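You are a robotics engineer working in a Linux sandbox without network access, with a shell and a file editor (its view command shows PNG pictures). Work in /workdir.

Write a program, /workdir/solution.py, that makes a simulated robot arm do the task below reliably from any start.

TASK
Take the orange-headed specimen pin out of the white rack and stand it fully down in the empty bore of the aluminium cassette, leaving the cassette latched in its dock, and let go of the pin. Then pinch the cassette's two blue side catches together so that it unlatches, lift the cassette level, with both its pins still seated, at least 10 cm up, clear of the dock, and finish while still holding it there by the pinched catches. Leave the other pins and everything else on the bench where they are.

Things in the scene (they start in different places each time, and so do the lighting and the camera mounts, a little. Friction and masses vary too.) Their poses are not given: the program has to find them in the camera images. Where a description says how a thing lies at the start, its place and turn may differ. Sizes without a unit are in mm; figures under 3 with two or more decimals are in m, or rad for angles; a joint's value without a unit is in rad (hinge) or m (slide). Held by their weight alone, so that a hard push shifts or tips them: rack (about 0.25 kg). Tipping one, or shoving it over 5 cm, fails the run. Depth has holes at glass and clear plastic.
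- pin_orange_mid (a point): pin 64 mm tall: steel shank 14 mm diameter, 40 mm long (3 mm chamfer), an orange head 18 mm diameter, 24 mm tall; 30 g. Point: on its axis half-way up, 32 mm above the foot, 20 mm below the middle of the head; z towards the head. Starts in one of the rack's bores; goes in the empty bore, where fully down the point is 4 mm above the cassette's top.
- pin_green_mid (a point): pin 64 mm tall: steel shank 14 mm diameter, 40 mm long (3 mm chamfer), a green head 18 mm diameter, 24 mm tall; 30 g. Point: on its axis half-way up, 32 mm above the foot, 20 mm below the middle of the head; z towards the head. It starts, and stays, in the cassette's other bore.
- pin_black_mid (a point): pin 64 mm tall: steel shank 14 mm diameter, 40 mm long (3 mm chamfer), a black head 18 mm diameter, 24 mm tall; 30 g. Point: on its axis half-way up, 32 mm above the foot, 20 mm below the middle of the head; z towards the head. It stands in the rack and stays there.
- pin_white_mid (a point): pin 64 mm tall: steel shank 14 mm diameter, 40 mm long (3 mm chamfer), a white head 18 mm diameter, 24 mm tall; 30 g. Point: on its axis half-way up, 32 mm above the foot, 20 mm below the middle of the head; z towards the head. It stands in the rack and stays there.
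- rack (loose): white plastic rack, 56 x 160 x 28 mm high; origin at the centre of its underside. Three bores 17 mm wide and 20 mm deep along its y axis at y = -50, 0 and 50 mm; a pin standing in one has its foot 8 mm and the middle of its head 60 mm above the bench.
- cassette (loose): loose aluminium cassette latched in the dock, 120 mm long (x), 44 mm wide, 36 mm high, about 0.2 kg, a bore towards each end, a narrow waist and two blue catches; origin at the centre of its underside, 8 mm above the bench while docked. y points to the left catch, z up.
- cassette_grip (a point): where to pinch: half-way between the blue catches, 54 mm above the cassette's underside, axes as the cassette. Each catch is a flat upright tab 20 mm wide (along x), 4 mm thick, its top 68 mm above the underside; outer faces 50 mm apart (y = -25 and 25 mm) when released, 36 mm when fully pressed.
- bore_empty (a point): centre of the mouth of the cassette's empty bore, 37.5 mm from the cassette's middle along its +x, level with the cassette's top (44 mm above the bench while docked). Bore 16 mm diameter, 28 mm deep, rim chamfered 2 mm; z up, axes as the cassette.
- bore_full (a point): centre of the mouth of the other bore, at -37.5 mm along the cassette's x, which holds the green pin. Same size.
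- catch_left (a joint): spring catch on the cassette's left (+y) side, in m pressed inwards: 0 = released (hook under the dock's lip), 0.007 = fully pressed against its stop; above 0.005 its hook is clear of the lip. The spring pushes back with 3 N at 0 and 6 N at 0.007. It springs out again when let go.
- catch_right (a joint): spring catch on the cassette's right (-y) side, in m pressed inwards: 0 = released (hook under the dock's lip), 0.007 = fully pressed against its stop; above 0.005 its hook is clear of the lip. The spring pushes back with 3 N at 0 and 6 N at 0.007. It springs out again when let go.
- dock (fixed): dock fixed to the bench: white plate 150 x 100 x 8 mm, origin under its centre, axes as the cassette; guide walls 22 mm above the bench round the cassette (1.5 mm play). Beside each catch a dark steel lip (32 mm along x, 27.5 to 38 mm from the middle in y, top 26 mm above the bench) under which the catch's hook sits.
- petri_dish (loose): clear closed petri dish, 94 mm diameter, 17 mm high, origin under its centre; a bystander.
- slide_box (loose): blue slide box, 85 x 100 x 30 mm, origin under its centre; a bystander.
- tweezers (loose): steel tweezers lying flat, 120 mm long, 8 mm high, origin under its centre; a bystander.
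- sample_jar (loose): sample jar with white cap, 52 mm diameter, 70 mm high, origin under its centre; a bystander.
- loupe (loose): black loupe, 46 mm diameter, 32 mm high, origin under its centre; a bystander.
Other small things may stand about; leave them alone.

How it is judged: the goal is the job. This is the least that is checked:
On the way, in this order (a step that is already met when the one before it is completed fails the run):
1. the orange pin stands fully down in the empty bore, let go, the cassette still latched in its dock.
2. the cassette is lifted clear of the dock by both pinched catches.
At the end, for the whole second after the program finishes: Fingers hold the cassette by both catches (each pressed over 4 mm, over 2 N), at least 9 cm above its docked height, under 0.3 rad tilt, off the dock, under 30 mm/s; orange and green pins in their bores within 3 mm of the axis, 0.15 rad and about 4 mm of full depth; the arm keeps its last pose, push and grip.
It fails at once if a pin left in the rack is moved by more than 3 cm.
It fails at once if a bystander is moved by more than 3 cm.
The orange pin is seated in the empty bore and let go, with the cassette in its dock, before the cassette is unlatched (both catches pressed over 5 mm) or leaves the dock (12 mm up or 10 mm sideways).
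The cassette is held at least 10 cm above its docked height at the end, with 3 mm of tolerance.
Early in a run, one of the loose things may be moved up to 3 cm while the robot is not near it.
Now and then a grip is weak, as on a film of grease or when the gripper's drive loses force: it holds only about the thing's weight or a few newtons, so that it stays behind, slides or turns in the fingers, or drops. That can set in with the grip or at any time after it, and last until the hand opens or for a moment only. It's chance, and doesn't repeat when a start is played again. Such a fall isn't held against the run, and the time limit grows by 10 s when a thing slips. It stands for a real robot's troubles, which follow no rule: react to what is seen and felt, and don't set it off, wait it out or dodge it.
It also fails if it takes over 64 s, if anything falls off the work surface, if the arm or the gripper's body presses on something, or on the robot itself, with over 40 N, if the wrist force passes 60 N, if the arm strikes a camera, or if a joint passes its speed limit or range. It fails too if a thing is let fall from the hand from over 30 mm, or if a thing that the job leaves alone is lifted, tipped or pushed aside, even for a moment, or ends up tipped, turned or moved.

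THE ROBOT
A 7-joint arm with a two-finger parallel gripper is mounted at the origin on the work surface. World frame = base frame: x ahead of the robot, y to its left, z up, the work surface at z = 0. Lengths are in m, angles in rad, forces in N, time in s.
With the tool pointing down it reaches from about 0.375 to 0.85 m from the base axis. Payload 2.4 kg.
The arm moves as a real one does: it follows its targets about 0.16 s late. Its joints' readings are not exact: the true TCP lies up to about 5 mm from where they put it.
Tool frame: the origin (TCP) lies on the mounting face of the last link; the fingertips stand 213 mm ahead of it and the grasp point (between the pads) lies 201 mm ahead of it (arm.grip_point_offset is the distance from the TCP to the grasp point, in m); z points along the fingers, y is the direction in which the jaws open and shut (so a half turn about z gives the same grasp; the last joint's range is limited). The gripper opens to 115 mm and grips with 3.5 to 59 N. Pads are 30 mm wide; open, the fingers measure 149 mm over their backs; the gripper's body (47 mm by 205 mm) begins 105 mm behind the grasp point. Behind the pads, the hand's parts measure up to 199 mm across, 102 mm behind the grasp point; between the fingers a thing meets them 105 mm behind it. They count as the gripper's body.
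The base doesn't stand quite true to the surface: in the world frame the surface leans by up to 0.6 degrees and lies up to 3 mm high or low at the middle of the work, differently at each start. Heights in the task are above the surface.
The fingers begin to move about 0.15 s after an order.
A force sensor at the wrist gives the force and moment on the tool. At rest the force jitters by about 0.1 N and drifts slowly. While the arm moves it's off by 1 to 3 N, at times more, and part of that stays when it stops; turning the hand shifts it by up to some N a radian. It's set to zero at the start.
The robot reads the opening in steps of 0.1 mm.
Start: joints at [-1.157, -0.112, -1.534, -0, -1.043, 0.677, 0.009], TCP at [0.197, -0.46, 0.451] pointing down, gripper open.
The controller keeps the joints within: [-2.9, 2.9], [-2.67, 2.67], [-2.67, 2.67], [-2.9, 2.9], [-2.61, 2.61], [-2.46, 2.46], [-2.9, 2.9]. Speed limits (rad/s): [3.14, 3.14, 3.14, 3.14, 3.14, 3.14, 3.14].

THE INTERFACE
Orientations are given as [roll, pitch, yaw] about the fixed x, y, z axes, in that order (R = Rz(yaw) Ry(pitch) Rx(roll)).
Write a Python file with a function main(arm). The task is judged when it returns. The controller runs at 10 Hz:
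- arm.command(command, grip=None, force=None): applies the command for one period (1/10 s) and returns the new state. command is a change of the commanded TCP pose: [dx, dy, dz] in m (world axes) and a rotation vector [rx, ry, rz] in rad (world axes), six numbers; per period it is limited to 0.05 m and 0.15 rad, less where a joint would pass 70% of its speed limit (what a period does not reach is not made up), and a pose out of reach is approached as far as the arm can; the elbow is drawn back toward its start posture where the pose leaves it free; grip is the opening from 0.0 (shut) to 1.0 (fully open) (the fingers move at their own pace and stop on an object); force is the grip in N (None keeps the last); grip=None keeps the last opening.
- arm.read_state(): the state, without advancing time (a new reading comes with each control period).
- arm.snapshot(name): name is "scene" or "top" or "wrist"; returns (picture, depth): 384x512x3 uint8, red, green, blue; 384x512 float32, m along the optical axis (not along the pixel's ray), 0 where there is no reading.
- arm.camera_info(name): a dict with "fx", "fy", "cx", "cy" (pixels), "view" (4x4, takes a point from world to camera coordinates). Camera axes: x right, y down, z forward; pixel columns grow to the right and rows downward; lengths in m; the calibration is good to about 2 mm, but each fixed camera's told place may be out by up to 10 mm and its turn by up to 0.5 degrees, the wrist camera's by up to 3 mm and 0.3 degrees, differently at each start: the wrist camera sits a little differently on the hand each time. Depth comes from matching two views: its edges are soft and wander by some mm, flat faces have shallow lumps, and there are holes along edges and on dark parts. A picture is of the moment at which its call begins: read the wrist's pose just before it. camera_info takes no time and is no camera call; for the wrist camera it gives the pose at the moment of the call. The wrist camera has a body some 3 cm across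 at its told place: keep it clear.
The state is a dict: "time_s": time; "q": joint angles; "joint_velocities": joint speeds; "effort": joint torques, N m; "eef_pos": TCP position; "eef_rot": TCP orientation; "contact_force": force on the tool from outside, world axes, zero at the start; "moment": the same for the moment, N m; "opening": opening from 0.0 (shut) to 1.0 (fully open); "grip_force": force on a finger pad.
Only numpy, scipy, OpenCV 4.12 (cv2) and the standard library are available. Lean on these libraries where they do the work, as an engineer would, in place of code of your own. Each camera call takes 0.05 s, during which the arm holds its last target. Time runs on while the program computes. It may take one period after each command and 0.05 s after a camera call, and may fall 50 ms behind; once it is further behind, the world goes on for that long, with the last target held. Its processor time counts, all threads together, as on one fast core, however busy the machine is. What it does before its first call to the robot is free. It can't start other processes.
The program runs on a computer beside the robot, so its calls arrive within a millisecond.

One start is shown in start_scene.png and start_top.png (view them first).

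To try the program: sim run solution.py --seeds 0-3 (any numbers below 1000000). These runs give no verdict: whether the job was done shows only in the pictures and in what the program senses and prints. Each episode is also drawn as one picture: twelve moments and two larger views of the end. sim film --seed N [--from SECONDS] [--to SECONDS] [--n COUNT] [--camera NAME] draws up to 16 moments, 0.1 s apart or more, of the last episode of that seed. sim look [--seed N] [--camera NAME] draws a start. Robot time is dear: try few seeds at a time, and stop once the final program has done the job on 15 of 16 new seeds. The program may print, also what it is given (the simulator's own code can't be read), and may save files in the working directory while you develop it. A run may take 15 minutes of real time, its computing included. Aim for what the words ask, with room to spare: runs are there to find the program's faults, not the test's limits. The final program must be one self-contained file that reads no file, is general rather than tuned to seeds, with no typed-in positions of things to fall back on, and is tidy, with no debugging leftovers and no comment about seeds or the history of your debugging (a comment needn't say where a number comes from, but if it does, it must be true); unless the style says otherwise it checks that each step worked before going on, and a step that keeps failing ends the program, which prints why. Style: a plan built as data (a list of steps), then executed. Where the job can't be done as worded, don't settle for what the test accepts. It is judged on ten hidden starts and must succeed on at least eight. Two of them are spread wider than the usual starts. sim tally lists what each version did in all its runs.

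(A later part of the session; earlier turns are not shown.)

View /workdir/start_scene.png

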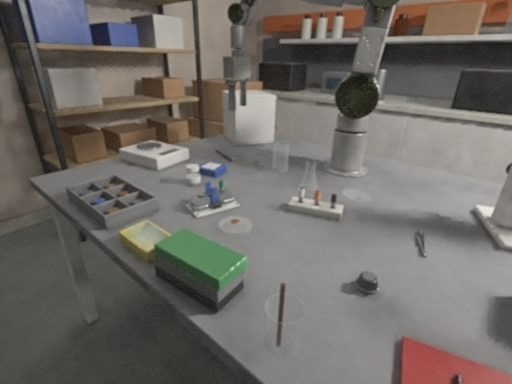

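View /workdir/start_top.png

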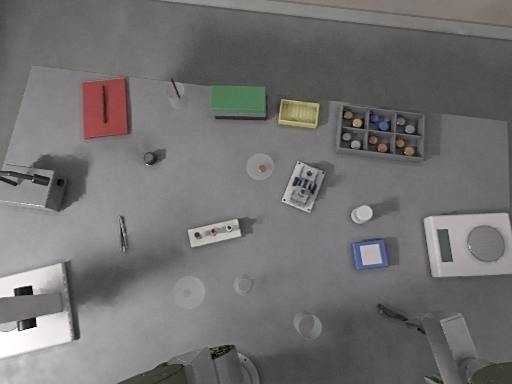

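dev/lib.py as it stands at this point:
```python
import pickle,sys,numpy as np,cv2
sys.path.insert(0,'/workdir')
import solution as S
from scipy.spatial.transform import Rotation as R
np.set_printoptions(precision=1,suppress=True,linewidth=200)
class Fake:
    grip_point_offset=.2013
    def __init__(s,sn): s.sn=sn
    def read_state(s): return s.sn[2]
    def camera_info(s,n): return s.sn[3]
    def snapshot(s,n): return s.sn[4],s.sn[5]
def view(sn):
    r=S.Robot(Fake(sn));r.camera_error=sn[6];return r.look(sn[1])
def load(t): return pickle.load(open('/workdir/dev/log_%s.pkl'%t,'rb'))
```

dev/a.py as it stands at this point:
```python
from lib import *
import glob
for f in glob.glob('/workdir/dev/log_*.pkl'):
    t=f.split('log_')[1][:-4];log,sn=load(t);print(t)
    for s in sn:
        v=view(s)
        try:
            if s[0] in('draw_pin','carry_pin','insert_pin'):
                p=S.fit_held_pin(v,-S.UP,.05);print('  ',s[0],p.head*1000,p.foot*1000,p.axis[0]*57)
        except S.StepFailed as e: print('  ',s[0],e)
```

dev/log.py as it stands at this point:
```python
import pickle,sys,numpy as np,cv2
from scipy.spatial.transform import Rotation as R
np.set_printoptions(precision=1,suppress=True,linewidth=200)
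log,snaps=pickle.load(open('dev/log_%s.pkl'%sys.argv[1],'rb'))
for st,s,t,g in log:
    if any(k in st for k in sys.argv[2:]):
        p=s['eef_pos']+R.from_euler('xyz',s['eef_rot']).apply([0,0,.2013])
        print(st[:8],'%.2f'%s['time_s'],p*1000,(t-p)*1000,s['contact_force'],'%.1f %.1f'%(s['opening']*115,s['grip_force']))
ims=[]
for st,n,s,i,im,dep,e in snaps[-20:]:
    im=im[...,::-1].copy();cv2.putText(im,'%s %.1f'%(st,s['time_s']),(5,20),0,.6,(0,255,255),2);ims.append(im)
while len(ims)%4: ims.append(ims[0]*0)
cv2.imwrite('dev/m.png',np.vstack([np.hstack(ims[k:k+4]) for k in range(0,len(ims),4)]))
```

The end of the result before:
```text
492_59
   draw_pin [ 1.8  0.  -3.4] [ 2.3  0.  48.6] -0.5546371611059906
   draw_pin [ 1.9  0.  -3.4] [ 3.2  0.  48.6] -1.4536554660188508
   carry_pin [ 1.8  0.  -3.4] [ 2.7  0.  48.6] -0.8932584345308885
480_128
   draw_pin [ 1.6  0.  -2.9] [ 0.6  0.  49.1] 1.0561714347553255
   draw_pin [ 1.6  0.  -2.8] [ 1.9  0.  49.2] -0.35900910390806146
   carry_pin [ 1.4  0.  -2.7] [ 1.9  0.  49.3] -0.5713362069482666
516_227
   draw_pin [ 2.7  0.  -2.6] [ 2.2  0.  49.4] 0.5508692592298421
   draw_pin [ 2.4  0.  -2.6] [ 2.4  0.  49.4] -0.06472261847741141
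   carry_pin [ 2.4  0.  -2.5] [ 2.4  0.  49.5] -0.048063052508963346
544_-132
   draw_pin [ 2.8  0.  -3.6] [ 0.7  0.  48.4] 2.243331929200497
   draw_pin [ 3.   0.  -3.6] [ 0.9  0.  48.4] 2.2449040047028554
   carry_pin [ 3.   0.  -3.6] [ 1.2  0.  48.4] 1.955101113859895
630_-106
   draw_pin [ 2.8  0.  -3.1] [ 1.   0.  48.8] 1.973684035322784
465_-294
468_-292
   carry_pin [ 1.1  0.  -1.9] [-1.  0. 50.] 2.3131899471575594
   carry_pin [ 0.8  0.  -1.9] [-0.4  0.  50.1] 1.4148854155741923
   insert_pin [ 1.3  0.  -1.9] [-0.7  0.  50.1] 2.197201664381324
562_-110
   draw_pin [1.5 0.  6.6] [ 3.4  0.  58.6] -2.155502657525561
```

```bash
cd /workdir; rm dev/log_*; cat solution.py dev/wrap.py > dev/run.py; sim run dev/run.py --seeds 4-9
```

```text
seed 4: ran (7.54 s, 0.29 s of it while the program computed)
  peaks (forces smoothed over 0.04 s; joint_speed as a share of its limit): {'wrist_N': 1.53, 'joint_speed': 0.31}
  printed:
    measure_cassette failed: the green pin is not seen in the cassette.
    measure_cassette failed: the green pin is not seen in the cassette.
    measure_cassette failed: the green pin is not seen in the cassette.
    Giving up after 3 failures of this step.
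    survey@0.1 calibrate_camera@0.9 measure_cassette@0.9 measure_cassette@5.0 measure_cassette@5.8
    tag 516_227 cam [-0.5 -0.1  2.3] qmax [1.2 0.1 1.6 0.  1.  0.7 1.1]
    weak []
seed 5: ran (29.27 s, 0.47 s of it while the program computed)
  peaks (forces smoothed over 0.04 s; joint_speed as a share of its limit): {'wrist_N': 13.5, 'joint_speed': 0.31}
  printed:
    measure_cassette failed: the green pin is not seen in the cassette.
    check_pins failed: the green pin is not seen in the cassette.
    check_pins failed: the green pin is not seen in the cassette.
    Holding the cassette 124 mm up, 0.3 degrees from level.
    Done.
    survey@0.1 calibrate_camera@1.0 measure_cassette@1.0 measure_cassette@4.0 locate_pin@5.0 grasp_pin@7.2 draw_pin@10.4 carry_pin@11.9 insert_pin@13.8 check_pins@19.8 check_pins@21.5 check_pins@22.0 pinch_catches@22.4 lift_cassette@25.1 check_hold@27.9
    tag 544_-132 cam [-1.2 -0.9  2.4] qmax [1.2 0.3 1.7 0.  1.  0.7 1.2]
    weak []
seed 6: ran (37.65 s, 0.6 s of it while the program computed)
  peaks (forces smoothed over 0.04 s; joint_speed as a share of its limit): {'wrist_N': 23.19, 'joint_speed': 0.41}
  printed:
    measure_cassette failed: the green pin is not seen in the cassette.
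    draw_pin failed: the grip on the pin is weak.
    check_pins failed: the green pin is not seen in the cassette.
    Holding the cassette 124 mm up, 0.4 degrees from level.
    Done.
    survey@0.1 calibrate_camera@0.5 measure_cassette@0.5 measure_cassette@3.6 locate_pin@4.4 grasp_pin@7.1 draw_pin@9.7 put_pin_back@11.3 examine_pin@14.7 grasp_pin@16.2 draw_pin@19.1 carry_pin@20.7 insert_pin@23.0 check_pins@28.2 check_pins@30.0 pinch_catches@30.6 lift_cassette@33.3 check_hold@36.2
    tag 480_128 cam [ 0.8 -0.9 -1.7] qmax [1.2 0.2 1.8 0.  1.1 0.7 1.6]
    weak [('draw_pin', 11.2, 2.8)]
seed 7: ran (29.01 s, 0.56 s of it while the program computed)
  peaks (forces smoothed over 0.04 s; joint_speed as a share of its limit): {'wrist_N': 8.9, 'joint_speed': 0.28}
  printed:
    Holding the cassette 123 mm up, 0.5 degrees from level.
    Done.
    survey@0.1 calibrate_camera@0.9 measure_cassette@0.9 locate_pin@4.3 grasp_pin@7.3 draw_pin@10.3 carry_pin@11.9 insert_pin@14.5 check_pins@20.4 pinch_catches@22.4 lift_cassette@24.8 check_hold@27.6
    tag 632_-108 cam [ 0.9  0.8 -0.5] qmax [1.2 0.5 1.7 0.  1.  0.8 1.4]
    weak []
seed 8: ran (26.57 s, 0.53 s of it while the program computed)
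  peaks (forces smoothed over 0.04 s; joint_speed as a share of its limit): {'wrist_N': 7.99, 'joint_speed': 0.35}
  printed:
    Holding the cassette 123 mm up, 0.6 degrees from level.
    Done.
    survey@0.1 calibrate_camera@0.8 measure_cassette@0.8 locate_pin@4.4 grasp_pin@6.7 draw_pin@9.4 carry_pin@11.0 insert_pin@13.1 check_pins@18.1 pinch_catches@20.0 lift_cassette@22.3 check_hold@25.2
    tag 428_144 cam [ 1.3  0.7 -0.1] qmax [1.2 0.4 1.9 0.  1.1 0.7 1.4]
    weak []
seed 9: ran (6.58 s, 0.33 s of it while the program computed)
  peaks (forces smoothed over 0.04 s; joint_speed as a share of its limit): {'wrist_N': 1.6, 'joint_speed': 0.23}
  printed:
    measure_cassette failed: the green pin is not seen in the cassette.
    measure_cassette failed: the green pin is not seen in the cassette.
    measure_cassette failed: the green pin is not seen in the cassette.
    Giving up after 3 failures of this step.
    survey@0.1 calibrate_camera@1.0 measure_cassette@1.0 measure_cassette@4.2 measure_cassette@4.6
    tag 444_-204 cam [ 0.5 -1.4  0. ] qmax [1.2 0.2 1.8 0.  1.1 0.7 0.8]
    weak []
seed 4 drawn, picture: /workdir/pics/film_16_4.png
seed 5 drawn, picture: /workdir/pics/film_16_5.png
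seed 6 drawn, picture: /workdir/pics/film_16_6.png
seed 7 drawn, picture: /workdir/pics/film_16_7.png
seed 8 drawn, picture: /workdir/pics/film_16_8.png
seed 9 drawn, picture: /workdir/pics/film_16_9.png
6 run
```

```bash
cd /workdir; cat > dev/a.py <<'E'
from lib import *
import glob
o=[]
for f in glob.glob('/workdir/dev/log_*.pkl'):
    t=f.split('log_')[1][:-4];log,sn=load(t)
    for s in sn:
        if s[0] in('measure_cassette','check_pins','locate_pin'):
            v=view(s);b=S.Bench(v);h=b.height(v.points);m=(h>.05)&(h<.1);H=v.hsv
            g=m&(H[:,0]>=40)&(H[:,0]<=95)&(H[:,1]>40);og=m&(H[:,0]>=3)&(H[:,0]<=22)&(H[:,1]>60)
            print(t,s[0][:7],[(int((g&(H[:,1]>k)).sum())) for k in (40,55,70,85)],np.median(H[g],0) if g.any() else '','|',[(int((og&(H[:,1]>k)).sum())) for k in (60,85,110)],np.median(H[og],0) if og.any() else '', 'grey sat',np.percentile(H[(h<.05),1],[50,99]))
    s=[x for x in sn if x[0]=='measure_cassette'][-1];o.append(cv2.resize(s[4][:256,128:384,::-1],None,fx=2,fy=2))
cv2.imwrite('/workdir/dev/o.png',np.vstack([np.hstack(o[:3]),np.hstack(o[3:])]))
E
python3 dev/a.py; python3 dev/log.py 480_128 draw put_pin | head -75
```

View /workdir/dev/o.png

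```text
480_128 measure [310, 153, 51, 18] [ 62.  55. 110.] | [0, 0, 0]  grey sat [10. 25.]
480_128 measure [335, 161, 54, 21] [ 63.  55. 110.] | [0, 0, 0]  grey sat [10. 25.]
480_128 locate_ [3, 2, 0, 0] [42. 61. 21.] | [488, 329, 60] [  9.  92. 159.] grey sat [10. 18.]
480_128 check_p [323, 157, 44, 18] [ 62.  55. 111.] | [515, 428, 145] [  9. 102. 117.] grey sat [10. 25.]
480_128 check_p [322, 163, 51, 23] [ 62.  56. 110.] | [514, 419, 141] [  9. 102. 121.] grey sat [10. 26.]
516_227 measure [281, 55, 6, 1] [62. 49. 93.] | [0, 0, 0]  grey sat [ 2. 18.]
516_227 measure [259, 41, 4, 0] [ 63.  49. 103.] | [0, 0, 0]  grey sat [ 2. 18.]
516_227 measure [256, 54, 7, 1] [ 63.  50. 102.] | [0, 0, 0]  grey sat [ 2. 18.]
544_-132 measure [392, 231, 63, 15] [ 64.  58. 123.] | [0, 0, 0]  grey sat [ 7. 17.]
544_-132 measure [382, 210, 70, 23] [ 64.  57. 121.] | [0, 0, 0]  grey sat [ 7. 17.]
544_-132 locate_ [0, 0, 0, 0]  | [456, 387, 104] [  8. 100. 137.] grey sat [ 7. 15.]
544_-132 check_p [365, 204, 72, 18] [ 64.  57. 123.] | [506, 404, 88] [  8.  97. 152.] grey sat [ 7. 18.]
544_-132 check_p [369, 233, 70, 20] [ 64.  59. 123.] | [495, 388, 89] [  8.  97. 152.] grey sat [ 7. 17.]
544_-132 check_p [378, 233, 74, 25] [ 64.  59. 123.] | [484, 378, 84] [  8.  97. 152.] grey sat [ 7. 18.]
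632_-108 measure [352, 229, 76, 23] [ 66.  60. 108.] | [0, 0, 0]  grey sat [ 4. 33.]
632_-108 locate_ [1, 1, 1, 1] [ 45. 255.   2.] | [417, 327, 63] [ 10.  93. 138.] grey sat [ 4. 10.]
632_-108 check_p [340, 237, 100, 42] [66. 62. 96.] | [467, 349, 69] [ 10.  93. 143.] grey sat [ 4. 32.]
428_144 measure [327, 232, 78, 34] [ 64.  61. 101.] | [0, 0, 0]  grey sat [ 2. 22.]
428_144 locate_ [0, 0, 0, 0]  | [405, 336, 99] [ 10.  99. 139.] grey sat [ 2. 24.]
428_144 check_p [344, 270, 104, 50] [64.  62.  81.5] | [477, 390, 95] [ 10.  98. 161.] grey sat [ 2. 22.]
444_-204 measure [281, 55, 0, 0] [ 60.  48. 130.] | [0, 0, 0]  grey sat [ 16. 125.]
444_-204 measure [305, 63, 0, 0] [ 60.  48. 130.] | [0, 0, 0]  grey sat [ 16. 126.]
444_-204 measure [265, 50, 0, 0] [ 60.  48. 128.] | [0, 0, 0]  grey sat [ 16. 125.]
draw_pin 9.78 [ 493.1 -117.8   61.7] [ 0.1 -0.   0.3] [-2.8 -3.1  1.2] 17.3 25.0
draw_pin 9.88 [ 493.  -117.8   61.7] [ 0.2 -0.   1.3] [-2.8 -3.3  1.2] 17.3 25.0
draw_pin 9.98 [ 493.1 -117.7   61.7] [ 0.1 -0.   4. ] [-2.9 -3.2  1.1] 17.3 25.0
draw_pin 10.08 [ 491.1 -117.3   62.3] [ 2.1 -0.5  7.2] [-3.2 -2.6  0. ] 17.3 25.0
draw_pin 10.18 [ 490.9 -117.2   67. ] [ 2.3 -0.5  6.2] [-3.1 -3.3 -0.2] 17.3 25.0
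draw_pin 10.28 [ 492.8 -117.7   72.4] [ 0.3 -0.1  3.6] [-2.7 -3.2  0.2] 17.3 25.0
draw_pin 10.43 [ 492.8 -117.7   75.6] [ 0.4 -0.1  1.4] [-3.1 -3.1 -0.7] 17.3 25.0
draw_pin 10.53 [ 492.2 -117.5   77.6] [ 1.  -0.3  1.9] [-2.5 -2.3 -1.2] 17.3 25.0
draw_pin 10.63 [ 491.9 -117.5   83.1] [ 1.3 -0.3  3.6] [-3.  -3.9 -1. ] 17.3 25.0
draw_pin 10.73 [ 492.5 -117.6   92.9] [ 0.7 -0.2  4.9] [-2.7 -3.6 -2.2] 17.3 25.0
draw_pin 10.83 [ 493.  -117.7  105.6] [ 0.2 -0.1  5.8] [-2.9 -4.  -0.7] 17.3 25.0
draw_pin 10.93 [ 493.3 -117.8  119.6] [-0.2  0.   6.3] [-4.4 -3.1  0.4] 17.3 25.0
draw_pin 11.03 [ 493.6 -117.8  133.3] [-0.4  0.1  6.2] [-4.4 -2.5  1.3] 17.3 25.0
draw_pin 11.13 [ 493.6 -117.9  145. ] [-0.5  0.1  5.5] [-2.8 -3.4  0.9] 17.3 25.0
draw_pin 11.23 [ 493.6 -117.9  153.5] [-0.4  0.1  4.3] [-2.9 -3.2  0.3] 17.9 2.8
put_pin_ 11.38 [ 493.3 -117.8  158.4] [-0.1  0.   1.8] [-3.1 -2.9  0.4] 17.3 25.0
put_pin_ 11.48 [ 492.6 -117.6  157.6] [ 0.6 -0.2 -1.7] [-3.4 -2.8 -0.1] 17.3 25.0
put_pin_ 11.58 [ 494.5 -118.1  153.6] [-1.3  0.3 -9.3] [-2.2 -3.9  2.2] 17.3 25.0
put_pin_ 11.68 [ 493.5 -117.9  139. ] [-0.3  0.1 -8.9] [-1.4 -2.9 -0.6] 17.3 25.0
put_pin_ 11.78 [ 491.4 -117.3  124.6] [ 1.8 -0.5 -5.9] [-2.5 -3.1 -0.3] 17.3 25.0
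put_pin_ 11.88 [ 491.3 -117.3  116.8] [ 1.9 -0.5 -2.6] [-3.2 -3.2 -0.3] 17.3 25.0
put_pin_ 11.98 [ 492.3 -117.5  114.9] [ 0.9 -0.2 -0.6] [-3.3 -3.3 -0.1] 17.3 25.0
put_pin_ 12.08 [ 493.4 -117.8  114.7] [-0.2  0.  -0.4] [-3.3 -2.9  0.3] 17.3 25.0
put_pin_ 12.18 [ 493.5 -117.8  113. ] [-0.4  0.1 -1.3] [-2.7 -2.8 -0. ] 17.3 25.0
put_pin_ 12.28 [ 493.  -117.7  110.2] [ 0.2 -0.  -0.9] [-2.9 -3.5 -0.5] 17.3 25.0
put_pin_ 12.38 [ 492.9 -117.7  107.5] [ 0.3 -0.1 -0.7] [-2.7 -3.3  0. ] 17.3 25.0
put_pin_ 12.48 [ 492.9 -117.7  105. ] [ 0.3 -0.1 -0.7] [-2.7 -2.6 -0.2] 17.3 25.0
put_pin_ 12.58 [ 492.9 -117.7  102.4] [ 0.3 -0.1 -0.7] [-2.8 -3.5 -0.3] 17.3 25.0
put_pin_ 12.68 [ 492.9 -117.7  100. ] [ 0.3 -0.  -0.7] [-3.5 -3.1 -0.2] 17.3 25.0
put_pin_ 12.78 [ 492.9 -117.7   97.5] [ 0.3 -0.1 -0.7] [-3.4 -3.2  0.1] 17.3 25.0
put_pin_ 12.88 [ 492.9 -117.7   95. ] [ 0.3 -0.1 -0.7] [-3.7 -2.9  0.2] 17.3 25.0
put_pin_ 12.98 [ 492.9 -117.7   92.4] [ 0.3 -0.1 -0.7] [-3.  -3.3 -0.5] 17.3 25.0
put_pin_ 13.08 [ 492.9 -117.7   89.9] [ 0.3 -0.1 -0.7] [-2.1 -3.4 -0.5] 17.3 25.0
put_pin_ 13.18 [ 492.9 -117.7   87.5] [ 0.3 -0.1 -0.7] [-2.8 -2.8 -0.3] 17.3 25.0
put_pin_ 13.28 [ 492.9 -117.7   84.9] [ 0.3 -0.1 -0.7] [-2.8 -3.6 -0.5] 17.3 25.0
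put_pin_ 13.38 [ 492.8 -117.7   82.4] [ 0.4 -0.1 -0.7] [-3.2 -3.1 -0.3] 17.3 25.0
put_pin_ 13.48 [ 492.7 -117.7   79.9] [ 0.4 -0.1 -0.6] [-3.5 -2.5 -0.1] 17.3 25.0
put_pin_ 13.58 [ 492.7 -117.7   77.4] [ 0.4 -0.1 -0.6] [-3.2 -2.7 -0.3] 17.3 25.0
put_pin_ 13.68 [ 492.7 -117.7   74.9] [ 0.4 -0.1 -0.7] [-3.3 -3.3 -0.1] 17.3 25.0
put_pin_ 13.78 [ 492.7 -117.7   72.4] [ 0.5 -0.1 -0.6] [-3.2 -2.8  0.2] 17.3 25.0
put_pin_ 13.88 [ 492.7 -117.8   69.9] [ 0.5  0.1 -0.6] [-3.2 -3.4  0.1] 17.3 25.0
put_pin_ 13.98 [ 492.7 -117.8   67.4] [ 0.5  0.  -0.6] [-3.6 -2.2 -0.4] 17.3 25.0
put_pin_ 14.08 [ 493.  -118.    66.5] [ 0.1  0.2 -2.2] [-5.6 -2.2 12.9] 17.3 25.0
put_pin_ 14.18 [ 493.3 -118.1   66.4] [-0.1  0.3 -4.6] [-7.3 -1.4 22.6] 17.3 25.1
put_pin_ 14.28 [ 495.6 -118.6   64.7] [-2.4  0.8 -2.9] [-1.3 -3.9  1.2] 20.0 0.0
put_pin_ 14.38 [ 492.6 -117.9   60.9] [0.6 0.1 0.9] [-5.2 -3.  -0.4] 30.7 0.0
put_pin_ 14.48 [ 493.5 -118.1   61.3] [-0.3  0.4  0.5] [-3.2 -2.9  0.4] 35.4 0.0
put_pin_ 14.58 [ 493.  -117.9   60.9] [0.2 0.2 0.9] [-3.5 -2.8  0. ] 36.0 0.0
put_pin_ 14.68 [ 493.6 -118.1   61.2] [-0.4  0.3  0.6] [-2.6 -3.4  0.5] 36.0 0.0
draw_pin 19.18 [ 492.1 -115.2   62.3] [ 0.3 -0.1  0.3] [-3.2 -2.9  1.7] 17.3 25.0
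draw_pin 19.28 [ 492.1 -115.2   62.3] [ 0.2 -0.1  1.3] [-3.  -2.9  1.7] 17.3 25.0
draw_pin 19.38 [ 492.1 -115.2   62.3] [ 0.3 -0.1  4.1] [-2.9 -2.9  1.6] 17.3 25.0
draw_pin 19.48 [ 490.4 -114.8   62.9] [ 2.  -0.5  7.2] [-2.7 -2.9 -1. ] 17.3 25.0
draw_pin 19.58 [ 490.2 -114.8   67.7] [ 2.2 -0.5  6.2] [-3.  -3.2  0.9] 17.3 25.0
draw_pin 19.68 [ 492.  -115.2   73. ] [ 0.3 -0.1  3.6] [-2.5 -2.6  0.7] 17.3 25.0
draw_pin 19.83 [ 491.9 -115.2   76.2] [ 0.4 -0.1  1.4] [-2.7 -3.1 -0.6] 17.3 25.0
draw_pin 19.93 [ 491.3 -115.    78.2] [ 1.1 -0.3  1.9] [-3.1 -2.8 -1. ] 17.3 25.0
draw_pin 20.03 [ 491.1 -114.9   83.7] [ 1.3 -0.4  3.6] [-3.  -2.7  0.3] 17.3 25.0
draw_pin 20.13 [ 491.6 -115.1   93.4] [ 0.8 -0.2  4.9] [-1.9 -3.2  0.3] 17.3 25.0
draw_pin 20.23 [ 492.1 -115.2  106. ] [ 0.2 -0.1  5.8] [-2.9 -2.9  0.3] 17.3 25.0
draw_pin 20.33 [ 492.5 -115.3  119.8] [-0.1 -0.   6.3] [-3.9 -2.4 -0.4] 17.3 25.0
draw_pin 20.43 [ 492.7 -115.3  133.4] [-0.4  0.   6.2] [-2.7 -1.9  0.5] 17.3 25.0
draw_pin 20.53 [ 492.8 -115.3  145.1] [-0.4  0.1  5.5] [-3.5 -3.   0.8] 17.3 25.0
draw_pin 20.63 [ 492.8 -115.3  153.6] [-0.4  0.1  4.2] [-3.4 -2.7  0.5] 17.3 25.0
```

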